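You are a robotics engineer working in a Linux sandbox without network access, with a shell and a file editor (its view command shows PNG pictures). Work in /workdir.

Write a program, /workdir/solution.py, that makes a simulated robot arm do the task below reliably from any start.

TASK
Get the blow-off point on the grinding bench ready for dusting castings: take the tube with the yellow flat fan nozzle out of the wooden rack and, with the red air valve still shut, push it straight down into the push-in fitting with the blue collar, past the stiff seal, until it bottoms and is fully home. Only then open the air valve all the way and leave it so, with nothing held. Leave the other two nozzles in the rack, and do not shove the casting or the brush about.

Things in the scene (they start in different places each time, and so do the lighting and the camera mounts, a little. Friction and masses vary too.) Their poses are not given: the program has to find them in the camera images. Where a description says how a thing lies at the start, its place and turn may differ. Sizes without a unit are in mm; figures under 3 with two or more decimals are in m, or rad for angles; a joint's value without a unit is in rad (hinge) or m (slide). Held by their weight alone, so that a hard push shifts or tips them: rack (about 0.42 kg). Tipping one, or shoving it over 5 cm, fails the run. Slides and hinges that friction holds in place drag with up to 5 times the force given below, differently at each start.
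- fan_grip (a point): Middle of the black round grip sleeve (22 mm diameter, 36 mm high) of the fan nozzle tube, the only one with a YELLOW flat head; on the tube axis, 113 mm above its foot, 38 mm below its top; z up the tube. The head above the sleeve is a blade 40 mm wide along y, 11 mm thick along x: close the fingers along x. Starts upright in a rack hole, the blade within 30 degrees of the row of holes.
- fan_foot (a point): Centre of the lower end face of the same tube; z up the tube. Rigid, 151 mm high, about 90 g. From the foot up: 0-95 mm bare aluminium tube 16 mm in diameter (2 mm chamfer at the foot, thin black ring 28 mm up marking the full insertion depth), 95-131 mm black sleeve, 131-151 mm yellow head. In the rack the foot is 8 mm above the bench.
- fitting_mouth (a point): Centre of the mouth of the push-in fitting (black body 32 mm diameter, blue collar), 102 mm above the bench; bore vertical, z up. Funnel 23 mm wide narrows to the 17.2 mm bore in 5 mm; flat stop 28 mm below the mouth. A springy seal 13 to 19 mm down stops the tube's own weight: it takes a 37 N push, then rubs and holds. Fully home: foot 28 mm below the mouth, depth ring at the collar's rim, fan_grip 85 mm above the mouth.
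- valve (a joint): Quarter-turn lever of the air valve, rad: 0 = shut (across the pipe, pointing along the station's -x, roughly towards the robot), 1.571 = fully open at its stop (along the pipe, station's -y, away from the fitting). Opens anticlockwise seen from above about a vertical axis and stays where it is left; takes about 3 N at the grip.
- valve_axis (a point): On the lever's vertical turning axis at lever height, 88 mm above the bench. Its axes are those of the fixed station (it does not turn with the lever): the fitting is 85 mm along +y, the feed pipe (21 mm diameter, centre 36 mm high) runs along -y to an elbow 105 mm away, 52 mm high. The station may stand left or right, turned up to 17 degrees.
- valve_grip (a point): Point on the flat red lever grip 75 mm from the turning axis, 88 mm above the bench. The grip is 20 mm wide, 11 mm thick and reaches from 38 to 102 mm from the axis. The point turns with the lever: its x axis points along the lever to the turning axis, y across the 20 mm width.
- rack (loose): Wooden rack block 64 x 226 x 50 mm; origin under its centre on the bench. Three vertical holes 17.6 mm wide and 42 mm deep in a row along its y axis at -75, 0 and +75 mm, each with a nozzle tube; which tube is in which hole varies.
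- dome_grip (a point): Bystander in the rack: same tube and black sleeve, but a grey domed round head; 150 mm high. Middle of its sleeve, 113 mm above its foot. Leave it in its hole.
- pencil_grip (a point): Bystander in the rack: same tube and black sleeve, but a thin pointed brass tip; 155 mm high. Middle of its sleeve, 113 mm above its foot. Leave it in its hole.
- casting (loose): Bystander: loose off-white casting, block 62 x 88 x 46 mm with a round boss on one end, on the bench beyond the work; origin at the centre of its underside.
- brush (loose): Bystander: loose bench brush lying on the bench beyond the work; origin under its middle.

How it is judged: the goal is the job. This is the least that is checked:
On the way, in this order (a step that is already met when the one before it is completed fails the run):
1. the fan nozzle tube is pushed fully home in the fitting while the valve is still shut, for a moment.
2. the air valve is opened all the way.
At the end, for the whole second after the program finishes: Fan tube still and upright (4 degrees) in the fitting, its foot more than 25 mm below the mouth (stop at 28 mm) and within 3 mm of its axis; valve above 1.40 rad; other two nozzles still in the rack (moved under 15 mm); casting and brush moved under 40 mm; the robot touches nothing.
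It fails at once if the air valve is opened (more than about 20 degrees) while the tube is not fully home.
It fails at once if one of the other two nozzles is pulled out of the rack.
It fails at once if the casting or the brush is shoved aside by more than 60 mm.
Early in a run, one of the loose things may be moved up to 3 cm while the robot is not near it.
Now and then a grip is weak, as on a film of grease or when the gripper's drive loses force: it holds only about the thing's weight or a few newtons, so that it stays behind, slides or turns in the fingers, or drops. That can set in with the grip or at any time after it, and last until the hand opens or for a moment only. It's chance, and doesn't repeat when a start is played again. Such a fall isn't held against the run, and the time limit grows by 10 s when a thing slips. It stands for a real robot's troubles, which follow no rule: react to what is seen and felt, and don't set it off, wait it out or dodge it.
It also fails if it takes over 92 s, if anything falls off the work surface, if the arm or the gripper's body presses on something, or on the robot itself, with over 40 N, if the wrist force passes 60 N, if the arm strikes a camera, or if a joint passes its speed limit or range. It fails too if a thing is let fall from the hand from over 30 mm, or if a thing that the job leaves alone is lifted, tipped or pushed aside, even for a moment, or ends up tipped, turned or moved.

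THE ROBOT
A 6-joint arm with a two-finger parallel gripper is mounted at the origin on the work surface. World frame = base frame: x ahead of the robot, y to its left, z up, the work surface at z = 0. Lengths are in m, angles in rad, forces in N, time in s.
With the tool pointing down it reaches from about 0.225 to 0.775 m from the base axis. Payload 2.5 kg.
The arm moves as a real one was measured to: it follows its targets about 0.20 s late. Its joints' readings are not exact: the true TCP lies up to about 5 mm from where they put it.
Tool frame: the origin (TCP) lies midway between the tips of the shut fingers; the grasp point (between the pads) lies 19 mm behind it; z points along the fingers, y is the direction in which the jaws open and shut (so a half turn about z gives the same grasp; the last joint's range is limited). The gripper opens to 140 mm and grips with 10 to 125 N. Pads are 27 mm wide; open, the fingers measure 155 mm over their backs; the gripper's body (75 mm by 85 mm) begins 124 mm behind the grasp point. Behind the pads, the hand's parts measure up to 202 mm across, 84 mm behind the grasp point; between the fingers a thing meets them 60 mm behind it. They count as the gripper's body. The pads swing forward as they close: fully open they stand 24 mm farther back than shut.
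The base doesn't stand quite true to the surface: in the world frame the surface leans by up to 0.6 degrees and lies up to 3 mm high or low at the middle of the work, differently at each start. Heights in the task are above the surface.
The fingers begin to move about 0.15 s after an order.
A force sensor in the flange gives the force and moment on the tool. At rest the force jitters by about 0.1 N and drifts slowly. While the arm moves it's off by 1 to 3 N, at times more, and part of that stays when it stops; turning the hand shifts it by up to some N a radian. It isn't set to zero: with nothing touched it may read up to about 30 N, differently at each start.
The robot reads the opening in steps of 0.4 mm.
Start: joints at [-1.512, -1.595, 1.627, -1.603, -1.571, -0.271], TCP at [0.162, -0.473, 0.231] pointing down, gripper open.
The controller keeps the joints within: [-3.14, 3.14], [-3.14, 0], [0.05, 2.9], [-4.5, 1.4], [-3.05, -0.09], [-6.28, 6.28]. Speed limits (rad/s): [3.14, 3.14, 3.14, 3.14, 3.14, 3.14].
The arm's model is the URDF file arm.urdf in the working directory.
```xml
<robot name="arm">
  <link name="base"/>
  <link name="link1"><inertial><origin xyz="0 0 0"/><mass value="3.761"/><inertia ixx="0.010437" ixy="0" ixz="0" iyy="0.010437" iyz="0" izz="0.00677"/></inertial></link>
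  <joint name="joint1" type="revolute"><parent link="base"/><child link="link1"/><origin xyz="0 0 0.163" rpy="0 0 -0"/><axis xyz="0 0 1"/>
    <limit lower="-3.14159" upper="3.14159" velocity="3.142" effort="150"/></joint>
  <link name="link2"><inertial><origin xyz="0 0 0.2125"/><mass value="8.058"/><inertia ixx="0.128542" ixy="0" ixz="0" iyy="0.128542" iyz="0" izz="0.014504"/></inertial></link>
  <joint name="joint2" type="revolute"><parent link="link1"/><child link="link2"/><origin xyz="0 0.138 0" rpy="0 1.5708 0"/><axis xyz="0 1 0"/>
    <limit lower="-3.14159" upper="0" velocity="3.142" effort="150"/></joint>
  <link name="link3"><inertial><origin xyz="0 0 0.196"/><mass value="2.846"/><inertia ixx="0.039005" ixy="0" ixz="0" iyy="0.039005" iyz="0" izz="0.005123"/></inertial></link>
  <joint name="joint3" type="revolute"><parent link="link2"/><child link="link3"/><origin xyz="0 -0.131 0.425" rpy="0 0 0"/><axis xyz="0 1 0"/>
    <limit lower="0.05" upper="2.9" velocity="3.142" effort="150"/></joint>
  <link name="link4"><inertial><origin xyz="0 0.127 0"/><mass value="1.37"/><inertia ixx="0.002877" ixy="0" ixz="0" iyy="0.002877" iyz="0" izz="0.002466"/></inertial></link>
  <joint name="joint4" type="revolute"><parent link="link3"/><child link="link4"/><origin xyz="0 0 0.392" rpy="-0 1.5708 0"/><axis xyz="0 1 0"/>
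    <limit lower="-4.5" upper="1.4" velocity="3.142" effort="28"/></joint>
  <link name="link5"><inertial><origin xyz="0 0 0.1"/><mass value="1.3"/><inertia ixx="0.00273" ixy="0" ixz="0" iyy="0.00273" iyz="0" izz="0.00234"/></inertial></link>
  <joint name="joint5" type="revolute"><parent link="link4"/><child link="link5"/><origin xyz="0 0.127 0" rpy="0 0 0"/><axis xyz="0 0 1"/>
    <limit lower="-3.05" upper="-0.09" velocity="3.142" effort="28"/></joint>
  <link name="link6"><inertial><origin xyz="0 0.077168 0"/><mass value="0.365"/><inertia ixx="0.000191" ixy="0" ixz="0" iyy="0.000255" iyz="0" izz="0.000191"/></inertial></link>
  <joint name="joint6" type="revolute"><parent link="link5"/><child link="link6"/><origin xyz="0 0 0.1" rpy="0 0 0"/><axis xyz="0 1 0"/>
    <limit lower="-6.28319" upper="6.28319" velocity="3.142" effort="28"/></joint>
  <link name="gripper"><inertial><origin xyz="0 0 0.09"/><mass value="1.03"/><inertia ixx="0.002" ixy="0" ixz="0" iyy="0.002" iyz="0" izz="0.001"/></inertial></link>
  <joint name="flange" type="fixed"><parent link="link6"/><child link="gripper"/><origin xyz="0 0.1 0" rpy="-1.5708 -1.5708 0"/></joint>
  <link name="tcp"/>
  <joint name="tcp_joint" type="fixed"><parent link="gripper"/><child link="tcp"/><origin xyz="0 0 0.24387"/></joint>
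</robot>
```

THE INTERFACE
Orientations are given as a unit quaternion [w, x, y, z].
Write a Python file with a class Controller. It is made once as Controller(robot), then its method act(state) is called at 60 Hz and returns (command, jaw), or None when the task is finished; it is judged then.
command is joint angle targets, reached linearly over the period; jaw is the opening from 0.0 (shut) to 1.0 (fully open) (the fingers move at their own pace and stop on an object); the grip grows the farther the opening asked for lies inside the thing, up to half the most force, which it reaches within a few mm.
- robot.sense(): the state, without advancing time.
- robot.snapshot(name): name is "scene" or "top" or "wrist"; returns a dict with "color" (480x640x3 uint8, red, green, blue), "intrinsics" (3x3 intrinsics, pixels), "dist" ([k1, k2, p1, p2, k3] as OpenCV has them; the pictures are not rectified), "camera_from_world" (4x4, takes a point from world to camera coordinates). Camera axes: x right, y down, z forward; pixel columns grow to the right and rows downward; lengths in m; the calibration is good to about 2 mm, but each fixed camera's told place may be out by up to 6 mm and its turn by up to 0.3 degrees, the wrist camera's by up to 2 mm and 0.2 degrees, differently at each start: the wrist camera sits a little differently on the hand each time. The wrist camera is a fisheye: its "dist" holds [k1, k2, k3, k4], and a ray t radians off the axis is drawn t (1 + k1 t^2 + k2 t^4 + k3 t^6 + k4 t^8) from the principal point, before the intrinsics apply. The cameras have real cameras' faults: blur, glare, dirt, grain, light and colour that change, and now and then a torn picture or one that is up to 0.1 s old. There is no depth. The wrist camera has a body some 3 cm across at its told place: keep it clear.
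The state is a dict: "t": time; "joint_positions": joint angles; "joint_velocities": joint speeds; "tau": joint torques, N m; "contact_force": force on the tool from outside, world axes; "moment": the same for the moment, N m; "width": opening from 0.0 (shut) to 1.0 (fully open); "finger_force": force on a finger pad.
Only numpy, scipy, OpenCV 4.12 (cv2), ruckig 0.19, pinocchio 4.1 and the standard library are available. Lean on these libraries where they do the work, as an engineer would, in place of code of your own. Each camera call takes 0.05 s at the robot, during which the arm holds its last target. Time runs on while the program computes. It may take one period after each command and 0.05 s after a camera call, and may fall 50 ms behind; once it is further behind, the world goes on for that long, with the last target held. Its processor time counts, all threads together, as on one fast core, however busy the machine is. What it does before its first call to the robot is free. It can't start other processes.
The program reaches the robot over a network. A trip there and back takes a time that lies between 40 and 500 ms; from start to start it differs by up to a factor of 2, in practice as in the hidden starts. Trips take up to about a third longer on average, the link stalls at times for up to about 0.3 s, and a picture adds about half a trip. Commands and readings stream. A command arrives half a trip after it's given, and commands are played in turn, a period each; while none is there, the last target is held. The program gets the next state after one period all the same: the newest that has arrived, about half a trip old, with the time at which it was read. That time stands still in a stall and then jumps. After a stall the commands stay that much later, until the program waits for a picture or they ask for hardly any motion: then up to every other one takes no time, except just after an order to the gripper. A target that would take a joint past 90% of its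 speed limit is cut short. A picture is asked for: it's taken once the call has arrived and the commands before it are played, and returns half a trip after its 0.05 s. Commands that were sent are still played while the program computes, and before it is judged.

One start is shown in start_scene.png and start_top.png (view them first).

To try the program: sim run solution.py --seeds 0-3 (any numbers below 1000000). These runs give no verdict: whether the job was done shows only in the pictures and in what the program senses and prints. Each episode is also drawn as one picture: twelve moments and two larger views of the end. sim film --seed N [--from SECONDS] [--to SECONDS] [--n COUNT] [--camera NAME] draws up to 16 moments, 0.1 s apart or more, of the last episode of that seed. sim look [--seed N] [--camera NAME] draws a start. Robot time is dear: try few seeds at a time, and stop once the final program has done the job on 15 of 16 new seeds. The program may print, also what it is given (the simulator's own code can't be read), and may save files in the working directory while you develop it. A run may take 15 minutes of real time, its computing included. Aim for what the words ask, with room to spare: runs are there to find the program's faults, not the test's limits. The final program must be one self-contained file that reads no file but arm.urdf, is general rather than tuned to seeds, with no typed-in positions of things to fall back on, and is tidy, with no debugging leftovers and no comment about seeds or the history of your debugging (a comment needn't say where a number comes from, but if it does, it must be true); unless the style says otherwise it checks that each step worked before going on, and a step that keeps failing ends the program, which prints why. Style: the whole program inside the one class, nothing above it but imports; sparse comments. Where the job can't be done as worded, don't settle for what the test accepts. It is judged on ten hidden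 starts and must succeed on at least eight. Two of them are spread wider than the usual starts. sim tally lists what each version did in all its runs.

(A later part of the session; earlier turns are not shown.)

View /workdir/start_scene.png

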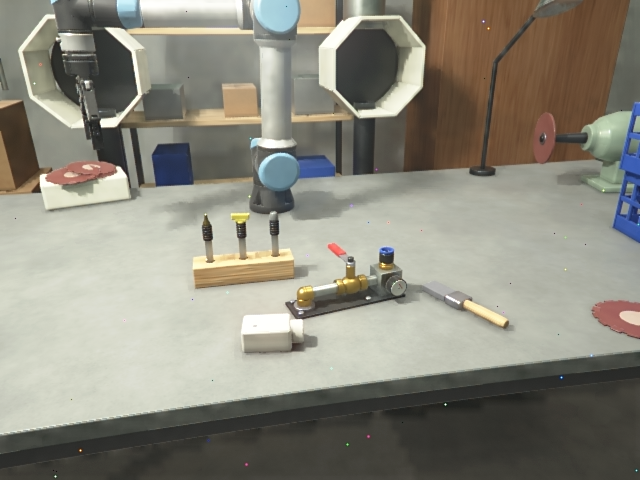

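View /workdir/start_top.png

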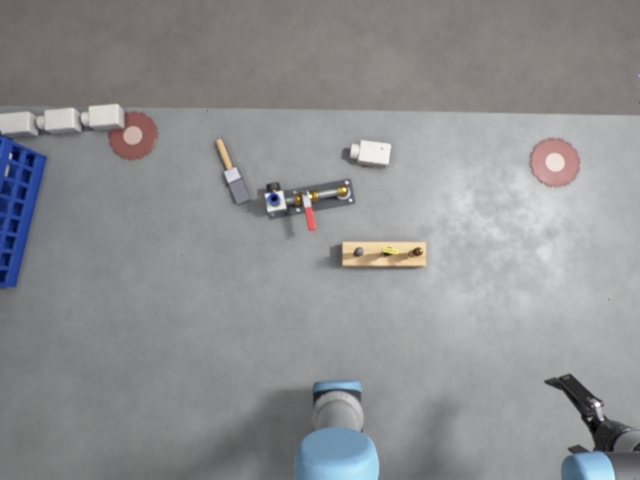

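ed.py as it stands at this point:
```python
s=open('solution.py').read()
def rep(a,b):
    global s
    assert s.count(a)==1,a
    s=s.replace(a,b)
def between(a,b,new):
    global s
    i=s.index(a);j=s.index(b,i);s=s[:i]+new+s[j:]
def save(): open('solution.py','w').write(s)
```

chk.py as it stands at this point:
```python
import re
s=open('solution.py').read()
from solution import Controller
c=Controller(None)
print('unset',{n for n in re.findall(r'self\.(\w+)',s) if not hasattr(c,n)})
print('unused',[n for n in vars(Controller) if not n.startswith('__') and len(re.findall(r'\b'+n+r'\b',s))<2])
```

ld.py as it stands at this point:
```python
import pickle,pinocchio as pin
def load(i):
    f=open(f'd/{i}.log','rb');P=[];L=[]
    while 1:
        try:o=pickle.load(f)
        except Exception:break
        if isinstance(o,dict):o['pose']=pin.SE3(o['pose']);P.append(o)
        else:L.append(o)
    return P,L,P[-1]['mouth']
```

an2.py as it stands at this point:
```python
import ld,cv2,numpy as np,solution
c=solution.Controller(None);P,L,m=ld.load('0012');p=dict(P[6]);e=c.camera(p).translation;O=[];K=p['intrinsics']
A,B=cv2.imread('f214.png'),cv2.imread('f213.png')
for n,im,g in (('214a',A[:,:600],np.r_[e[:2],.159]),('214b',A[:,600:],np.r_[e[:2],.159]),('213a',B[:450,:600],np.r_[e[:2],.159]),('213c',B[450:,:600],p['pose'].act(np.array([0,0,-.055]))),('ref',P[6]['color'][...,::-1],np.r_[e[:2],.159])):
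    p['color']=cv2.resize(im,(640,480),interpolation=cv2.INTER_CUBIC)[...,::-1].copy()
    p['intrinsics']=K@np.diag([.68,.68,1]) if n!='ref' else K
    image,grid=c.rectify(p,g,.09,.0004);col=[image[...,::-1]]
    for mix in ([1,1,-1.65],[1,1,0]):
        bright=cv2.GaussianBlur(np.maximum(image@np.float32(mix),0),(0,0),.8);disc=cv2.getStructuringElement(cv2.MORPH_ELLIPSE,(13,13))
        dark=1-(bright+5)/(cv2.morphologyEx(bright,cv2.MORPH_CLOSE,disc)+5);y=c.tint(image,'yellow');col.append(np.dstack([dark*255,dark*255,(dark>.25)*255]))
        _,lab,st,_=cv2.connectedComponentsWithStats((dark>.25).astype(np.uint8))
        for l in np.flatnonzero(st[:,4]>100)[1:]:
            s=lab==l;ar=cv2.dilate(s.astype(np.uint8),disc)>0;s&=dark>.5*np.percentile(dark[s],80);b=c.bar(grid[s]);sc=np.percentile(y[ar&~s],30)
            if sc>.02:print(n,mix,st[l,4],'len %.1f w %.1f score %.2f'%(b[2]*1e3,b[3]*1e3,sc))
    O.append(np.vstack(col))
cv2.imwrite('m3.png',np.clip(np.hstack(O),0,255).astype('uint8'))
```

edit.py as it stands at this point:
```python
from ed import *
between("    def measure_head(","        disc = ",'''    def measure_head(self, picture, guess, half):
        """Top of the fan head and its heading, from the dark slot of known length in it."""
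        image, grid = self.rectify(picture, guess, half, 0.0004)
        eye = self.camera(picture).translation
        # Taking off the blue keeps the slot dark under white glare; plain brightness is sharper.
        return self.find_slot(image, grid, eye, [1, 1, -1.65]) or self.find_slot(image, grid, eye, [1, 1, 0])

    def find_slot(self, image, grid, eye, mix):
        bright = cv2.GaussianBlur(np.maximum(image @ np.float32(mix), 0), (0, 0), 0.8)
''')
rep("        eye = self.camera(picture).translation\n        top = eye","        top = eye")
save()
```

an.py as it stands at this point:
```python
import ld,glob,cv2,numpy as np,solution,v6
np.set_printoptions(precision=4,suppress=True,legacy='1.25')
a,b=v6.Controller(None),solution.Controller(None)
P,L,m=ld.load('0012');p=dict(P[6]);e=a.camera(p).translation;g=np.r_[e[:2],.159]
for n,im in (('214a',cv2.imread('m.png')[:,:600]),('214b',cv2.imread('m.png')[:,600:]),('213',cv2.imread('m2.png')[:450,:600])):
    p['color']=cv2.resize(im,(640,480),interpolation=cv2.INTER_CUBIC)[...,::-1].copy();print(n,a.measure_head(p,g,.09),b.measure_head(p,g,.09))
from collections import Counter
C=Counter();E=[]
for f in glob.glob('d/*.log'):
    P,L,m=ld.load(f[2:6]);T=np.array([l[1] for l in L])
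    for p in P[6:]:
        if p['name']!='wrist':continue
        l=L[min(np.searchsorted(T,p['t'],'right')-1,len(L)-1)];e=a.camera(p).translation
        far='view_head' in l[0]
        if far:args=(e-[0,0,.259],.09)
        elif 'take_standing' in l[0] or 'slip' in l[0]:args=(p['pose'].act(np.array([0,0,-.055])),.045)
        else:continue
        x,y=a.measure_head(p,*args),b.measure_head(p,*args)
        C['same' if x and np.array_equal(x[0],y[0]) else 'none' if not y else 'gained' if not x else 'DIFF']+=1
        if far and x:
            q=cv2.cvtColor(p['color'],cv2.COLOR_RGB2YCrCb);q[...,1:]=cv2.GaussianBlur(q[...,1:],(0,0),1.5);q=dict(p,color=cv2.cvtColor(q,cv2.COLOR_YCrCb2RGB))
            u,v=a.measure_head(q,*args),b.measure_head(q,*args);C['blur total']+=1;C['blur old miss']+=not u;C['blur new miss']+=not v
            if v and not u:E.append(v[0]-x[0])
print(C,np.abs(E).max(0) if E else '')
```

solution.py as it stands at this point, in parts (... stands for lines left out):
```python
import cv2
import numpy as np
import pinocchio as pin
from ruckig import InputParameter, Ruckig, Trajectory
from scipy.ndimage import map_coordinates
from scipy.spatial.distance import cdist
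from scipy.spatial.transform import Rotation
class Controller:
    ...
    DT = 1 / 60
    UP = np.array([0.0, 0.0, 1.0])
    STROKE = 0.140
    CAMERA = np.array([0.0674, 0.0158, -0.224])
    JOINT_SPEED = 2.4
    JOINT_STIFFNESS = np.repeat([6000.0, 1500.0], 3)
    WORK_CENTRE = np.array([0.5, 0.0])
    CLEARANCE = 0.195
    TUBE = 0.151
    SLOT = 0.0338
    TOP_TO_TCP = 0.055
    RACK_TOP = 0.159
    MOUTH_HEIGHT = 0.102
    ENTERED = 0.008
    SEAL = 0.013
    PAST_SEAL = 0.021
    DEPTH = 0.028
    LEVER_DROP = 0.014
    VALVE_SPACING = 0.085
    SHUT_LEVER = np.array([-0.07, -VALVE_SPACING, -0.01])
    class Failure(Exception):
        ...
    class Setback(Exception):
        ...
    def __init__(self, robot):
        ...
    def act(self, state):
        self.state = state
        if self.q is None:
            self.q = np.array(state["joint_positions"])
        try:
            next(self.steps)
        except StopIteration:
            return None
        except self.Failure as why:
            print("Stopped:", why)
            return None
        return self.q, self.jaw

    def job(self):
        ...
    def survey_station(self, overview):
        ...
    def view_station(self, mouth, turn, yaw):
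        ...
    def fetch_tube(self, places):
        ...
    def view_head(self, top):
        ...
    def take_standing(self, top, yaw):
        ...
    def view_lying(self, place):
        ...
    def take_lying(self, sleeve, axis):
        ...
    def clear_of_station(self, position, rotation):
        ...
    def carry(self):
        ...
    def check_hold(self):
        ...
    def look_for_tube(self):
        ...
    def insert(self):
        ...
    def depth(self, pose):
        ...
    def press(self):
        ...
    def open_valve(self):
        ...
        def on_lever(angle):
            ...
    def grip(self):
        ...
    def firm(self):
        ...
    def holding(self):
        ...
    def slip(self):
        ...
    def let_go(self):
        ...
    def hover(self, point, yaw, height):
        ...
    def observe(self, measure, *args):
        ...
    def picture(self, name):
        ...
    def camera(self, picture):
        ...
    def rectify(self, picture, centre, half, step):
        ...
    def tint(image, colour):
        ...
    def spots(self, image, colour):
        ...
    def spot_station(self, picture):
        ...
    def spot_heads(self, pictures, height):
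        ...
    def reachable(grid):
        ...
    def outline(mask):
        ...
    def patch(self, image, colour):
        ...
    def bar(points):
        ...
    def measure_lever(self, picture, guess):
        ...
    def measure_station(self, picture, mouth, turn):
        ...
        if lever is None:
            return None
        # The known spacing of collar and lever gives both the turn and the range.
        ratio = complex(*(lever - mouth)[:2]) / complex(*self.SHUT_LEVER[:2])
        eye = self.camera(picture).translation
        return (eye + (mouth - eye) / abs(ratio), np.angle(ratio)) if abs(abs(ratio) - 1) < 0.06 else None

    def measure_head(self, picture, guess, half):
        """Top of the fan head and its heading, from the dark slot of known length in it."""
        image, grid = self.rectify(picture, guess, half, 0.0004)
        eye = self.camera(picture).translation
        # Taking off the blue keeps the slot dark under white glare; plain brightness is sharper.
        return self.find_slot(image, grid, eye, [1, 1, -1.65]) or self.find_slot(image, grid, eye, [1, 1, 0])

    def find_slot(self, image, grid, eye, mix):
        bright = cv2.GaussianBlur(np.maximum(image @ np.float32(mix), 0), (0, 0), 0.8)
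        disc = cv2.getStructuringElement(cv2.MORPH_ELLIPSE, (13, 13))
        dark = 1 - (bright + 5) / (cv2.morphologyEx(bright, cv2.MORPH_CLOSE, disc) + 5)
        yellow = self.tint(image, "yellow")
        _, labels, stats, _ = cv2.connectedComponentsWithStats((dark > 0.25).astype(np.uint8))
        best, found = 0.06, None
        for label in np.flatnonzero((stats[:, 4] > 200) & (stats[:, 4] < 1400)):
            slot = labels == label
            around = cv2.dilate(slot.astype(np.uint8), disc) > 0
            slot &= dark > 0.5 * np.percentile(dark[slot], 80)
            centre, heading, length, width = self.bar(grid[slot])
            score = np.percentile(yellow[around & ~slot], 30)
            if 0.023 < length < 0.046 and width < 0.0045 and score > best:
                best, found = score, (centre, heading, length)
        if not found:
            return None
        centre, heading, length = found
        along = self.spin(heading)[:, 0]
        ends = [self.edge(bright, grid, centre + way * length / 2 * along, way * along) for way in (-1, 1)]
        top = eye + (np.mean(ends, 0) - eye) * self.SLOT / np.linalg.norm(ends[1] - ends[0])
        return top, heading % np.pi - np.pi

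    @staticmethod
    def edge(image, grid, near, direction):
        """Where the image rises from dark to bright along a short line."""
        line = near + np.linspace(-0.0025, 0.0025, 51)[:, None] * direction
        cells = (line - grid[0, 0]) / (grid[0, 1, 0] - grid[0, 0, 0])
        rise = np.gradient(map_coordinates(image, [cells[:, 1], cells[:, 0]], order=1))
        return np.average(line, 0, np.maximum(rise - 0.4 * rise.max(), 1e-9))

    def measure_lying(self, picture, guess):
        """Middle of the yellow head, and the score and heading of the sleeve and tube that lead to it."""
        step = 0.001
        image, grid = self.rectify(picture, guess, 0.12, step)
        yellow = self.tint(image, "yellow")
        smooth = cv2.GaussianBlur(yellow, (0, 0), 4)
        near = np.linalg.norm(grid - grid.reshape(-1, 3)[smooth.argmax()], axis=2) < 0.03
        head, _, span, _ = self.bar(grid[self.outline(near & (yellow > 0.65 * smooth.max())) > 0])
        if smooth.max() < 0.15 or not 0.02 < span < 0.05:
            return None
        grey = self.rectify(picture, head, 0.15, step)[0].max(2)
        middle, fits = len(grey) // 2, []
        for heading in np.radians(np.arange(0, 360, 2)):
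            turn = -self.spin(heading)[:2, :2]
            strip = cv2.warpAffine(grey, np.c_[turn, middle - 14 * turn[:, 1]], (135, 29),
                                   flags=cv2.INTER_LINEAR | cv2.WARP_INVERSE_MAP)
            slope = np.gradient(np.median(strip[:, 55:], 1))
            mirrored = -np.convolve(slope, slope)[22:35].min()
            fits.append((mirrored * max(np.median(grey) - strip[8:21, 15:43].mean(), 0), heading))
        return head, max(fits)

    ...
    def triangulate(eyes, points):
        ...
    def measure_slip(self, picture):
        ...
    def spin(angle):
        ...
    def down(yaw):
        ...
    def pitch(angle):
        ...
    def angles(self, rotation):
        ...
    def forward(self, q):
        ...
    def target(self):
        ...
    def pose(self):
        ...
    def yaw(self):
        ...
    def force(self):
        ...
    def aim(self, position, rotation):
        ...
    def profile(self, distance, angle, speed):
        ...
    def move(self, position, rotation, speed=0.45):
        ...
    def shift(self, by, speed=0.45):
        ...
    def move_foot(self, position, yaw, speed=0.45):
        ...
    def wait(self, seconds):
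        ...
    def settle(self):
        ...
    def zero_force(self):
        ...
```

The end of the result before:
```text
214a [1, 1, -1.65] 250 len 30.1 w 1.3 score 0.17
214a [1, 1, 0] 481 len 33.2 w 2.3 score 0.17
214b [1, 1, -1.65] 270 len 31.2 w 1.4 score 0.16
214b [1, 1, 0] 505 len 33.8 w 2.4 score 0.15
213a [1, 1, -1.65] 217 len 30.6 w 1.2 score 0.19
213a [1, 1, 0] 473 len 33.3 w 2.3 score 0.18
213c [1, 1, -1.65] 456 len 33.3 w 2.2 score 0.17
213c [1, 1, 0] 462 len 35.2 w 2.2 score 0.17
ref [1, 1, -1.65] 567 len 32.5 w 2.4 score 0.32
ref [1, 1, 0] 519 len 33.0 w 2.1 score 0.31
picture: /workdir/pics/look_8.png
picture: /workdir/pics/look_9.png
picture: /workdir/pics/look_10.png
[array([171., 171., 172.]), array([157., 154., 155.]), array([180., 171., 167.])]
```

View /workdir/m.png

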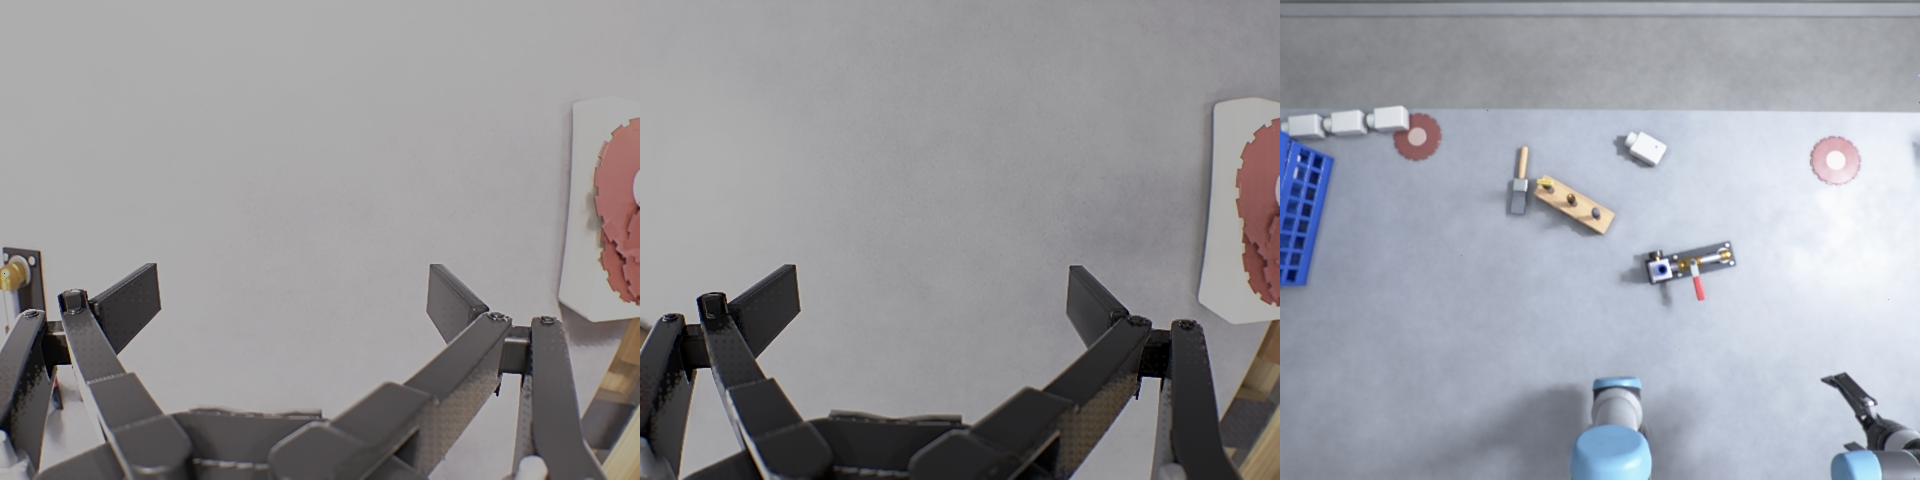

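```bash
cd /workdir; cat > edit.py <<'E'
from ed import *
between("        # Taking off the blue","    def find_slot",'''        # Glare hides the slot in plain brightness; overexposure hides it once the blue is taken off.
        finds = [self.find_slot(image, grid, eye, mix) for mix in ([1, 1, 0], [1, 1, -1.65])]
        return max(finds, key=lambda find: find[0])[1]

''')
rep("    def find_slot(self, image, grid, eye, mix):\n",'    def find_slot(self, image, grid, eye, mix):\n        """How strongly the slot shows in a mix of the colours, and the head it implies."""\n')
rep("score, (centre, heading, length)","score, (centre, heading, length, dark[slot].sum())")
rep("            return None\n        centre, heading, length = found","            return 0.0, None\n        centre, heading, length, strength = found")
rep("return top, heading % np.pi - np.pi","return strength, (top, heading % np.pi - np.pi)")
save()
E
python3 edit.py; python3 chk.py; cat > an.py <<'E'
import ld,glob,cv2,numpy as np,solution,v6,time
np.set_printoptions(precision=1,suppress=True,legacy='1.25')
a,b=v6.Controller(None),solution.Controller(None)
from collections import Counter
C=Counter();E=[];O={'old':[],'new':[]};TT=[]
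for f in glob.glob('d/*.log'):
    P,L,m=ld.load(f[2:6]);T=np.array([l[1] for l in L])
    for p in P[6:]:
        if p['name']!='wrist':continue
        l=L[min(np.searchsorted(T,p['t'],'right')-1,len(L)-1)];e=a.camera(p).translation
        far='view_head' in l[0]
        if far:args=(e-[0,0,.259],.09)
        elif 'take_standing' in l[0] or 'slip' in l[0]:args=(p['pose'].act(np.array([0,0,-.055])),.045)
        else:continue
        x=a.measure_head(p,*args);t=time.time();y=b.measure_head(p,*args);TT.append(time.time()-t)
        C[(bool(x),bool(y))]+=1
        if x and y:E.append(y[0]-x[0])
        if 'adf8' in f and not far:print(p['t'],b.measure_slip(p)*1e3)
        if far and y:
            q=dict(p,color=(np.clip(p['color']*(255/np.median(p['color'][:240])),0,255)*.68).astype('uint8'))
            for n,c in (('old',a),('new',b)):
                u=c.measure_head(q,*args);O[n].append(abs(u[0][2]-y[0][2])*1e3 if u else 99)
print(C,'diff mm p50/p95/max',np.percentile(np.abs(E)*1e3,[50,95,100],0),max(TT))
for n in O:v=np.array(O[n]);print('overexposed',n,len(v),'miss',(v==99).sum(),'>6mm',(v>6).sum())
E
python3 an.py
```

```text
unset set()
unused []
13.4333 [ 1.2 -0.1 -2.3]
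13.7083 [ 1.2 -0.1 -2.1]
15.5917 [ 1.6  0.6 -2.8]
15.8833 [ 1.6  0.7 -2.9]
17.2833 [ 1.5  0.7 -2.8]
17.6 [ 1.6  0.7 -3. ]
21.8167 [-0.3  0.2  4. ]
22.125 [-0.4  0.2  4. ]
30.475 [ 2.2  1.  -4.7]
30.775 [0.7 0.5 0.4]
31.05 [0.  0.3 2.6]
31.3417 [0.1 0.3 2.4]
Counter({(True, True): 370, (False, False): 40}) diff mm p50/p95/max [[0.  0.  0. ]
 [0.1 0.3 2.3]
 [1.2 0.5 4. ]] 0.04292035102844238
overexposed old 112 miss 40 >6mm 71
overexposed new 112 miss 14 >6mm 15
```

```bash
cd /workdir; sim run solution.py --seeds 106,213,214; sim tally | tail -2; python3 - <<'E'
import cv2,glob,os,numpy as np
cv2.imwrite('m.png',np.vstack([cv2.imread(max(glob.glob(f'pics/film_*_{s}.png'),key=os.path.getmtime))[675:1000] for s in (106,213,214)]))
E
grep -n -i -E "dbg|seed|open\(|pickle" solution.py; grep -n "#" solution.py; wc -l solution.py
```

View /workdir/m.png

```text
seed 106: ran (48.32 s, 0.05 s of it while the program computed)
  peaks (forces smoothed over 0.04 s; joint_speed as a share of its limit): {'wrist_N': 44.85, 'joint_speed': 0.64}
  printed:
    Done: tube fully home, valve seen at 1.57 rad
seed 213: ran (40.83 s, 0.1 s of it while the program computed)
  peaks (forces smoothed over 0.04 s; joint_speed as a share of its limit): {'wrist_N': 1.44, 'joint_speed': 0.61}
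  printed:
    Trying again: the tube is not between the fingers
    Trying again: the tube is not between the fingers
    Trying again: the tube is not between the fingers
    Trying again: the tube is not between the fingers
    Trying again: the tube is not between the fingers
    Stopped: the tube could not be pushed home, so the valve stays shut
seed 214: ran (49.51 s, 0.11 s of it while the program computed)
  peaks (forces smoothed over 0.04 s; joint_speed as a share of its limit): {'wrist_N': 42.01, 'joint_speed': 0.69}
  printed:
    Done: tube fully home, valve seen at 1.57 rad
seed 106 drawn, picture: /workdir/pics/film_63_106.png
seed 213 drawn, picture: /workdir/pics/film_63_213.png
seed 214 drawn, picture: /workdir/pics/film_63_214.png
3 run
version 17, solution.py: 8 runs, on seeds 208-215; peak wrist force 44 N, highest fall 0 mm, largest shift of a thing to be left alone 0 mm
version 18, solution.py as it stands: 3 runs, on seeds 106,213-214; peak wrist force 45 N, highest fall 0 mm, largest shift of a thing to be left alone 0 mm
95:        # Views half a turn apart err in opposite directions by the camera's mounting error.
139:                # Only a tube that rests on the seal can lean this far.
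156:        # The plan and the picture are about equally sure of where the tube sits.
231:            # Put the slanted hand on the side of the fitting where the wrist is at an easy reach.
391:        # The bearing of the head gives the slide; its range, far less exact, has to bear that out.
421:    # Vision
525:        # The known spacing of collar and lever gives both the turn and the range.
534:        # Glare hides the slot in plain brightness; overexposure hides it once the blue is taken off.
602:    # Motion and sensing
695 solution.py
```

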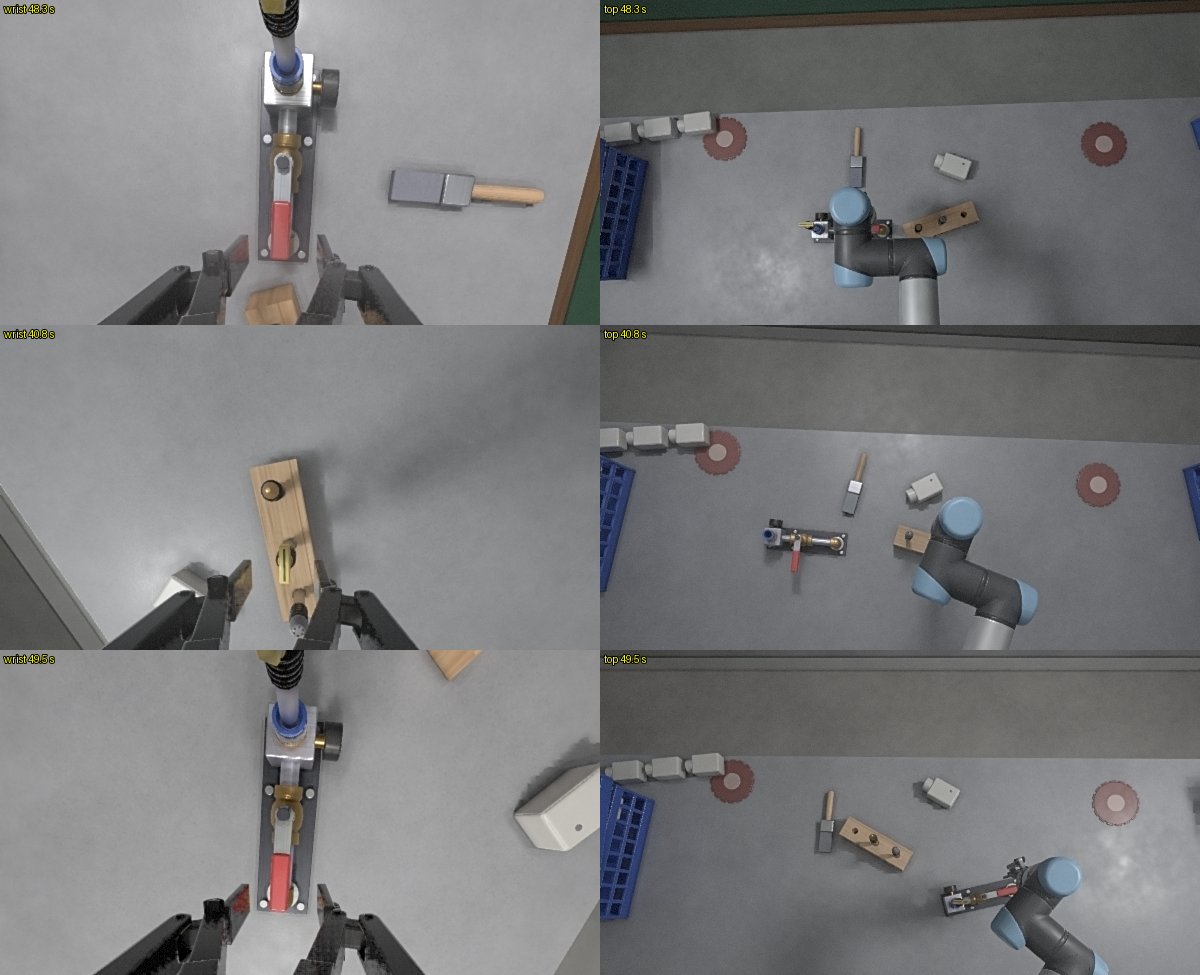

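```bash
cd /workdir; cat > f_stop.py <<'E'
    def fault(s,o): return o if s.state['t']<22 else None
E
cat solution.py devtail.py f_log.py f_stop.py > dev.py; sim run dev.py --seeds 213; id=$(ls -t d | head -1 | cut -c1-4); cat > an2.py <<E
import ld,cv2,numpy as np,solution
c=solution.Controller(None);O=[]
for i,t in (('$id',13.8),('$id',20.5),('adf8',30.5),('adf8',15.6),('7262',16.6)):
    P,L,m=ld.load(i);p=min(P,key=lambda p:abs(p['t']-t));g=p['pose'].act(np.array([0,0,-.055]))
    image,grid=c.rectify(p,g,.03,.0004);col=[image[...,::-1]]
    for mix in ([1,1,-1.65],[1,1,0]):
        bright=cv2.GaussianBlur(np.maximum(image@np.float32(mix),0),(0,0),.8);disc=cv2.getStructuringElement(cv2.MORPH_ELLIPSE,(13,13))
        dark=1-(bright+5)/(cv2.morphologyEx(bright,cv2.MORPH_CLOSE,disc)+5);y=c.tint(image,'yellow');col.append(np.dstack([dark*255,dark*255,(dark>.25)*255]))
        _,lab,st,_=cv2.connectedComponentsWithStats((dark>.25).astype(np.uint8))
        for l in np.flatnonzero(st[:,4]>100)[1:]:
            s=lab==l;ar=cv2.dilate(s.astype(np.uint8),disc)>0;s&=dark>.5*np.percentile(dark[s],80);b=c.bar(grid[s]);sc=np.percentile(y[ar&~s],30)
            if sc>.04:print(i,p['t'],mix,st[l,4],'len %.1f w %.1f score %.2f'%(b[2]*1e3,b[3]*1e3,sc))
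    O.append(np.vstack(col))
cv2.imwrite('m3.png',cv2.resize(np.clip(np.hstack(O),0,255).astype('uint8'),None,fx=2.2,fy=2.2))
E
python3 an2.py
```

View /workdir/m3.png

```text
seed 213: ran (23.45 s, 0.05 s of it while the program computed)
  peaks (forces smoothed over 0.04 s; joint_speed as a share of its limit): {'wrist_N': 1.44, 'joint_speed': 0.61}
  printed:
    ID 0e80
    4.3 measure_station (array([0.5834, 0.4142, 0.0974]), -0.048338178836641606)
    7.9 measure_station (array([0.5849, 0.4134, 0.0977]), -0.051529002265373956)
    10.8 measure_head (array([ 0.576 , -0.0694,  0.1524]), -2.004241574325164)
    13.6 measure_slip [-0.0114 -0.0029  0.0298]
    Trying again: the tube is not between the fingers
    16.9 measure_head (array([ 0.5759, -0.0692,  0.153 ]), -2.004288300769607)
    19.7 measure_slip [-0.0096 -0.0025  0.0248]
    Trying again: the tube is not between the fingers
seed 213 drawn, picture: /workdir/pics/film_64_213.png
1 run
0e80 13.3417 [1, 1, -1.65] 627 len 23.9 w 5.9 score 0.05
0e80 13.3417 [1, 1, -1.65] 140 len 10.1 w 1.9 score 0.04
0e80 13.3417 [1, 1, -1.65] 517 len 30.8 w 2.3 score 0.15
0e80 13.3417 [1, 1, 0] 637 len 24.5 w 6.6 score 0.06
0e80 13.3417 [1, 1, 0] 450 len 33.2 w 2.1 score 0.16
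0e80 13.3417 [1, 1, 0] 141 len 10.6 w 1.9 score 0.05
0e80 19.4583 [1, 1, -1.65] 519 len 31.2 w 2.3 score 0.16
0e80 19.4583 [1, 1, -1.65] 132 len 9.6 w 1.8 score 0.04
0e80 19.4583 [1, 1, 0] 651 len 24.1 w 6.3 score 0.06
0e80 19.4583 [1, 1, 0] 460 len 33.3 w 2.1 score 0.16
0e80 19.4583 [1, 1, 0] 138 len 10.3 w 1.8 score 0.05
adf8 30.475 [1, 1, -1.65] 546 len 33.1 w 2.8 score 0.13
adf8 30.475 [1, 1, 0] 284 len 20.7 w 2.4 score 0.14
adf8 15.5917 [1, 1, -1.65] 556 len 34.5 w 2.3 score 0.19
adf8 15.5917 [1, 1, 0] 525 len 34.3 w 2.3 score 0.19
7262 16.4667 [1, 1, -1.65] 596 len 34.5 w 2.4 score 0.18
7262 16.4667 [1, 1, 0] 540 len 34.5 w 2.3 score 0.18
7262 16.4667 [1, 1, 0] 104 len 12.0 w 1.4 score 0.05
```

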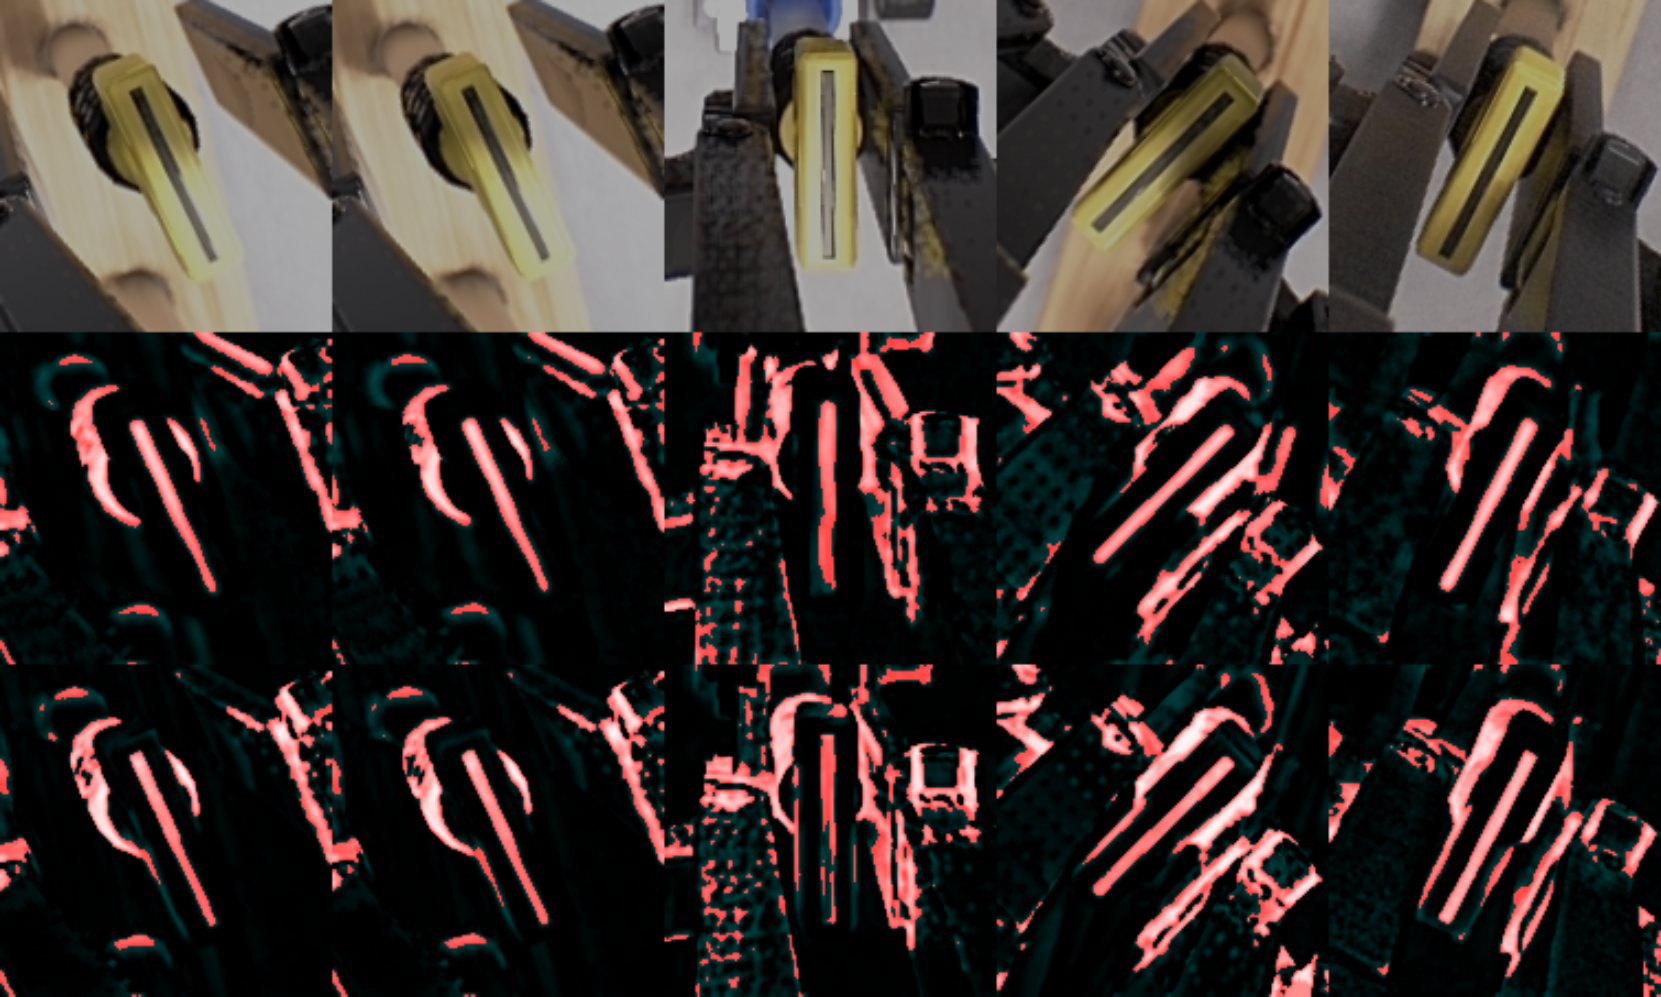

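```bash
cd /workdir; cp solution.py v7.py; cat > edit.py <<'E'
from ed import *
between("    def measure_head(","    def measure_lying",'''    def measure_head(self, picture, guess, half):
        """Top of the fan head and its heading, from the dark slot of known length in it."""
        image, grid = self.rectify(picture, guess, half, 0.0004)
        # Glare hides the slot in plain brightness; overexposure hides it once the blue is taken off.
        shades = cv2.GaussianBlur(np.maximum(image @ np.float32([[1, 1], [1, 1], [0, -1.65]]), 0), (0, 0), 0.8)
        disc = cv2.getStructuringElement(cv2.MORPH_ELLIPSE, (13, 13))
        dark = 1 - ((shades + 10) / (cv2.morphologyEx(shades, cv2.MORPH_CLOSE, disc) + 10)).min(2)
        yellow = self.tint(image, "yellow")
        _, labels, stats, _ = cv2.connectedComponentsWithStats((dark > 0.22).astype(np.uint8))
        best, found = 0.06, None
        for label in np.flatnonzero((stats[:, 4] > 150) & (stats[:, 4] < 1400)):
            slot = labels == label
            around = cv2.dilate(slot.astype(np.uint8), disc) > 0
            slot &= dark > 0.4 * np.percentile(dark[slot], 80)
            centre, heading, length, width = self.bar(grid[slot])
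            score = np.percentile(yellow[around & ~slot], 30)
            if 0.023 < length < 0.046 and width < 0.0045 and score > best:
                best, found = score, (centre, heading, grid[slot])
        if not found:
            return None
        centre, heading, points = found
        along = self.spin(heading)[:, 0]
        ends = [self.edge(shades.sum(2), grid, centre + ((points - centre) @ way).max() * way, way)
                for way in (-along, along)]
        eye = self.camera(picture).translation
        top = eye + (np.mean(ends, 0) - eye) * self.SLOT / np.linalg.norm(ends[1] - ends[0])
        return top, heading % np.pi - np.pi

    @staticmethod
    def edge(image, grid, near, direction):
        """Where the image rises from dark to bright along a short line."""
        line = near + np.linspace(-0.0018, 0.0018, 37)[:, None] * direction
        cells = (line - grid[0, 0]) / (grid[0, 1, 0] - grid[0, 0, 0])
        rise = np.gradient(map_coordinates(image, [cells[:, 1], cells[:, 0]], order=1))
        return np.average(line, 0, np.maximum(rise - 0.4 * rise.max(), 1e-9))

''')
save()
E
python3 edit.py; python3 chk.py; cat > an.py <<'E'
import ld,glob,cv2,numpy as np,solution,v6,v5
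np.set_printoptions(precision=1,suppress=True,legacy='1.25')
a,b=v6.Controller(None),solution.Controller(None)
from collections import Counter
C=Counter();E=[];O=Counter();rng=np.random.default_rng(0)
aug={'over':lambda I:np.clip(I*(255/np.median(I[:240])),0,255)*.68,'dark':lambda I:I*.5+rng.normal(0,3,I.shape),'blur':lambda I:cv2.GaussianBlur(I,(0,0),1.3),'veil':lambda I:I*.75+40,'cast':lambda I:I*[1.08,1,1.1]}
for f in sorted(glob.glob('d/*.log')):
    P,L,m=ld.load(f[2:6]);T=np.array([l[1] for l in L])
    for k,p in enumerate(P[6:]):
        if p['name']!='wrist':continue
        l=L[min(np.searchsorted(T,p['t'],'right')-1,len(L)-1)];e=a.camera(p).translation
        far='view_head' in l[0]
        if far:args=(e-[0,0,.259],.09)
        elif 'take_standing' in l[0] or 'slip' in l[0]:args=(p['pose'].act(np.array([0,0,-.055])),.045)
        else:continue
        x=a.measure_head(p,*args);y=b.measure_head(p,*args)
        C[(bool(x),bool(y))]+=1
        if bool(x)!=bool(y):print('changed',f,p['t'],l[0],y)
        if x and y:E.append(y[0]-x[0])
        if f[2:6] in('adf8','0e80') and not far:print(f,p['t'],b.measure_slip(p)*1e3)
        if y and k%2==0:
            for n,g in aug.items():
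                q=dict(p,color=np.clip(g(p['color'].astype('f')),0,255).astype('uint8'));O[n,'n']+=1
                for v,c in (('old',a),('new',b)):
                    u=c.measure_head(q,*args);O[n,v,'miss']+=not u;O[n,v,'off']+=bool(u and abs(u[0][2]-y[0][2])>.006)
print(C,'diff mm p2/p50/p98',np.percentile(np.array(E)*1e3,[2,50,98],0))
for n in aug:print(n,{k[1:]:v for k,v in O.items() if k[0]==n})
E
python3 an.py
```

```text
unset set()
unused []
d/0e80.log 13.0667 [-0.8 -0.4 -3.2]
d/0e80.log 13.3417 [-0.8 -0.4 -3.2]
d/0e80.log 19.175 [-0.7 -0.5 -2.7]
d/0e80.log 19.4583 [-0.6 -0.5 -3. ]
d/adf8.log 13.4333 [ 1.5 -0.1 -3. ]
d/adf8.log 13.7083 [ 1.4 -0.1 -2.8]
d/adf8.log 15.5917 [ 1.8  0.8 -3.5]
d/adf8.log 15.8833 [ 1.9  0.8 -3.5]
d/adf8.log 17.2833 [ 1.8  0.8 -3.4]
d/adf8.log 17.6 [ 1.8  0.8 -3.5]
d/adf8.log 21.8167 [ 2.1  0.9 -4.4]
d/adf8.log 22.125 [ 2.1  0.9 -4.5]
d/adf8.log 30.475 [ 1.8  0.9 -3.9]
d/adf8.log 30.775 [ 1.8  0.9 -3.9]
d/adf8.log 31.05 [ 1.7  0.9 -3.9]
d/adf8.log 31.3417 [ 1.8  0.9 -3.9]
Counter({(True, True): 378, (False, False): 40}) diff mm p2/p50/p98 [[-0.4 -1.3 -0.8]
 [-0.  -0.1  0.6]
 [ 0.2  0.2  5.2]]
over {('n',): 189, ('old', 'miss'): 30, ('old', 'off'): 38, ('new', 'miss'): 12, ('new', 'off'): 6}
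dark {('n',): 189, ('old', 'miss'): 0, ('old', 'off'): 4, ('new', 'miss'): 0, ('new', 'off'): 0}
blur {('n',): 189, ('old', 'miss'): 0, ('old', 'off'): 6, ('new', 'miss'): 0, ('new', 'off'): 0}
veil {('n',): 189, ('old', 'miss'): 0, ('old', 'off'): 5, ('new', 'miss'): 0, ('new', 'off'): 0}
cast {('n',): 189, ('old', 'miss'): 21, ('old', 'off'): 0, ('new', 'miss'): 20, ('new', 'off'): 0}
```

```bash
cd /workdir; sed -i 's/yellow\[around & ~slot\], 30/yellow[around \& ~slot], 40/; s/best, found = 0.06, None/best, found = 0.05, None/' solution.py; python3 an.py | grep -v "^d/"
```

```text
Counter({(True, True): 378, (False, False): 40}) diff mm p2/p50/p98 [[-0.4 -1.3 -0.8]
 [-0.  -0.1  0.6]
 [ 0.2  0.2  5.2]]
over {('n',): 189, ('old', 'miss'): 30, ('old', 'off'): 38, ('new', 'miss'): 9, ('new', 'off'): 7}
dark {('n',): 189, ('old', 'miss'): 0, ('old', 'off'): 4, ('new', 'miss'): 0, ('new', 'off'): 0}
blur {('n',): 189, ('old', 'miss'): 0, ('old', 'off'): 6, ('new', 'miss'): 0, ('new', 'off'): 0}
veil {('n',): 189, ('old', 'miss'): 0, ('old', 'off'): 5, ('new', 'miss'): 0, ('new', 'off'): 0}
cast {('n',): 189, ('old', 'miss'): 21, ('old', 'off'): 0, ('new', 'miss'): 6, ('new', 'off'): 0}
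```

```bash
cd /workdir; sim run solution.py --seeds 213,300-307 | grep -v -e printed -e drawn
```

```text
seed 213: ran (46.85 s, 0.1 s of it while the program computed)
  peaks (forces smoothed over 0.04 s; joint_speed as a share of its limit): {'wrist_N': 43.23, 'joint_speed': 0.61}
    Done: tube fully home, valve seen at 1.58 rad
seed 300: ran (50.06 s, 0.06 s of it while the program computed)
  peaks (forces smoothed over 0.04 s; joint_speed as a share of its limit): {'wrist_N': 44.53, 'joint_speed': 0.62}
    Done: tube fully home, valve seen at 1.56 rad
seed 301: ran (48.23 s, 0.1 s of it while the program computed)
  peaks (forces smoothed over 0.04 s; joint_speed as a share of its limit): {'wrist_N': 43.71, 'joint_speed': 0.62}
    Done: tube fully home, valve seen at 1.56 rad
seed 302: ran (49.48 s, 0.1 s of it while the program computed)
  peaks (forces smoothed over 0.04 s; joint_speed as a share of its limit): {'wrist_N': 44.3, 'joint_speed': 0.65}
    Done: tube fully home, valve seen at 1.57 rad
seed 303: ran (49.97 s, 0.12 s of it while the program computed)
  peaks (forces smoothed over 0.04 s; joint_speed as a share of its limit): {'wrist_N': 44.1, 'joint_speed': 0.62}
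    Done: tube fully home, valve seen at 1.57 rad
seed 304: ran (48.57 s, 0.06 s of it while the program computed)
  peaks (forces smoothed over 0.04 s; joint_speed as a share of its limit): {'wrist_N': 43.62, 'joint_speed': 0.69}
    Done: tube fully home, valve seen at 1.56 rad
seed 305: ran (48.42 s, 0.1 s of it while the program computed)
  peaks (forces smoothed over 0.04 s; joint_speed as a share of its limit): {'wrist_N': 43.8, 'joint_speed': 0.65}
    Done: tube fully home, valve seen at 1.58 rad
seed 306: ran (46.81 s, 0.12 s of it while the program computed)
  peaks (forces smoothed over 0.04 s; joint_speed as a share of its limit): {'wrist_N': 43.97, 'joint_speed': 0.65}
    Done: tube fully home, valve seen at 1.57 rad
seed 307: ran (52.49 s, 0.06 s of it while the program computed)
  peaks (forces smoothed over 0.04 s; joint_speed as a share of its limit): {'wrist_N': 43.28, 'joint_speed': 0.69}
    Gripping again: the pads press too lightly
    Done: tube fully home, valve seen at 1.57 rad
9 run
```

```bash
cd /workdir; sim run solution.py --seeds 308-315 | grep -v -e printed -e drawn; python3 - <<'E'
import cv2,glob,numpy as np
I=[]
for s in range(300,316):
    m=cv2.imread(glob.glob(f'pics/film_*_{s}.png')[0])
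    a=np.vstack([m[60:210,40:270],m[510:660,940:1170]])
    I.append(cv2.putText(np.hstack([a,m[675:975,170:420]]),str(s),(235,290),0,.7,(0,255,0),2))
cv2.imwrite('m.png',np.vstack([np.hstack(I[i:i+4]) for i in range(0,16,4)]))
E
sim tally | tail -1
```

View /workdir/m.png

```text
seed 308: ran (51.18 s, 0.12 s of it while the program computed)
  peaks (forces smoothed over 0.04 s; joint_speed as a share of its limit): {'wrist_N': 44.09, 'joint_speed': 0.63}
    Gripping again: the pads press too lightly
    Done: tube fully home, valve seen at 1.57 rad
seed 309: ran (47.59 s, 0.12 s of it while the program computed)
  peaks (forces smoothed over 0.04 s; joint_speed as a share of its limit): {'wrist_N': 43.52, 'joint_speed': 0.67}
    Done: tube fully home, valve seen at 1.57 rad
seed 310: ran (47.87 s, 0.12 s of it while the program computed)
  peaks (forces smoothed over 0.04 s; joint_speed as a share of its limit): {'wrist_N': 43.48, 'joint_speed': 0.68}
    Done: tube fully home, valve seen at 1.56 rad
seed 311: ran (50.74 s, 0.12 s of it while the program computed)
  peaks (forces smoothed over 0.04 s; joint_speed as a share of its limit): {'wrist_N': 44.44, 'joint_speed': 0.69}
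    Done: tube fully home, valve seen at 1.57 rad
seed 312: ran (46.63 s, 0.1 s of it while the program computed)
  peaks (forces smoothed over 0.04 s; joint_speed as a share of its limit): {'wrist_N': 43.57, 'joint_speed': 0.66}
    Done: tube fully home, valve seen at 1.56 rad
seed 313: ran (49.98 s, 0.06 s of it while the program computed)
  peaks (forces smoothed over 0.04 s; joint_speed as a share of its limit): {'wrist_N': 43.74, 'joint_speed': 0.64}
    Done: tube fully home, valve seen at 1.58 rad
seed 314: ran (9.42 s)
  peaks (forces smoothed over 0.04 s; joint_speed as a share of its limit): {'wrist_N': 1.26, 'joint_speed': 0.34}
    Stopped: the fitting and the valve lever were not found
seed 315: ran (50.34 s, 0.05 s of it while the program computed)
  peaks (forces smoothed over 0.04 s; joint_speed as a share of its limit): {'wrist_N': 43.1, 'joint_speed': 0.66}
    Done: tube fully home, valve seen at 1.57 rad
8 run
version 20, solution.py as it stands: 17 runs, on seeds 213,300-315; peak wrist force 44 N, highest fall 0 mm, largest shift of a thing to be left alone 0 mm
```

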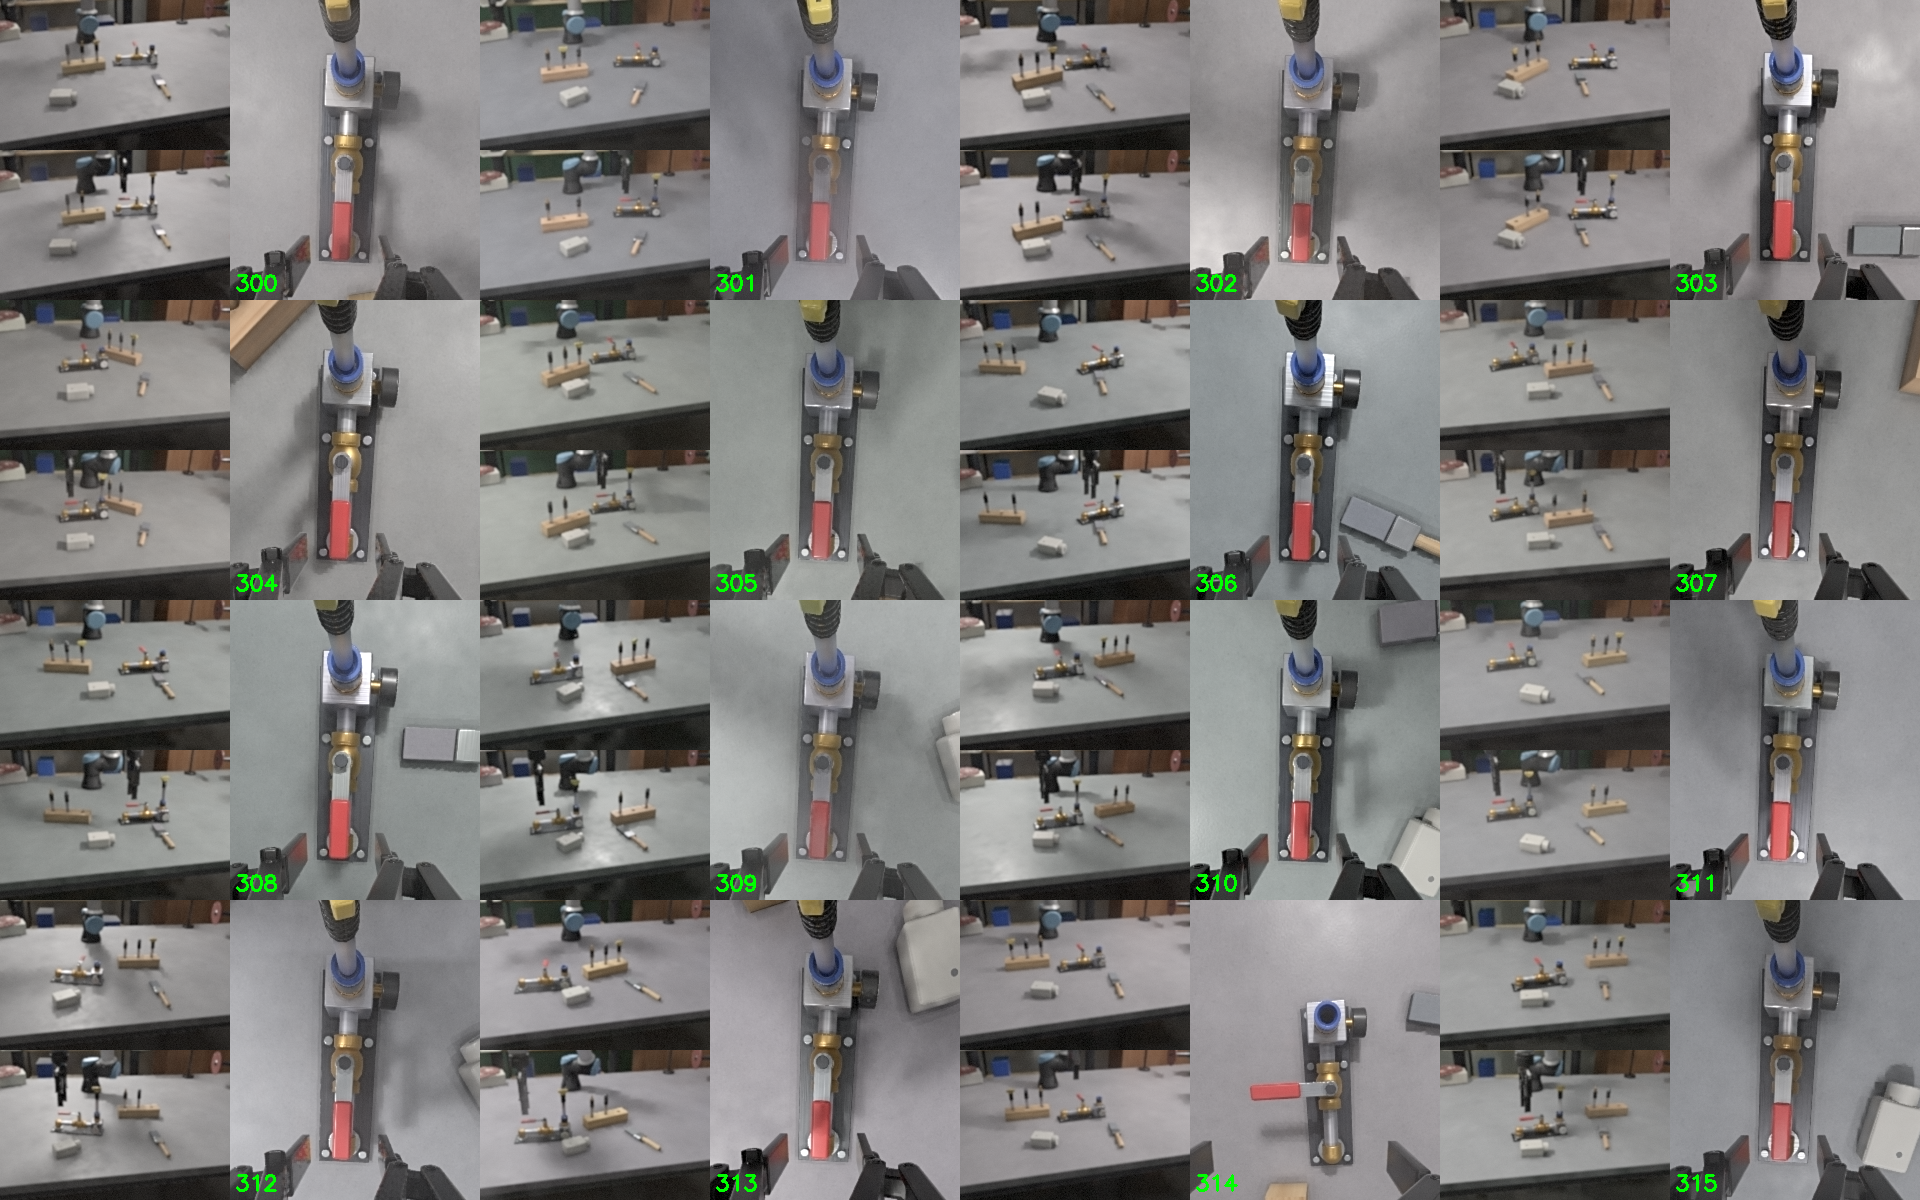

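```bash
cd /workdir; rm -rf d __pycache__ probe.py an.py an2.py chk.py dbg.py dev.py devf.py devtail.py ed.py edit.py f_*.py ld.py lg.py mp.py v[1-7].py m.png m2.png m3.png f21[34].png; ls; sim tally | tail -1
```

```text
arm.urdf
pics
solution.py
start_scene.png
start_top.png
version 20, solution.py as it stands: 17 runs, on seeds 213,300-315; peak wrist force 44 N, highest fall 0 mm, largest shift of a thing to be left alone 0 mm
```

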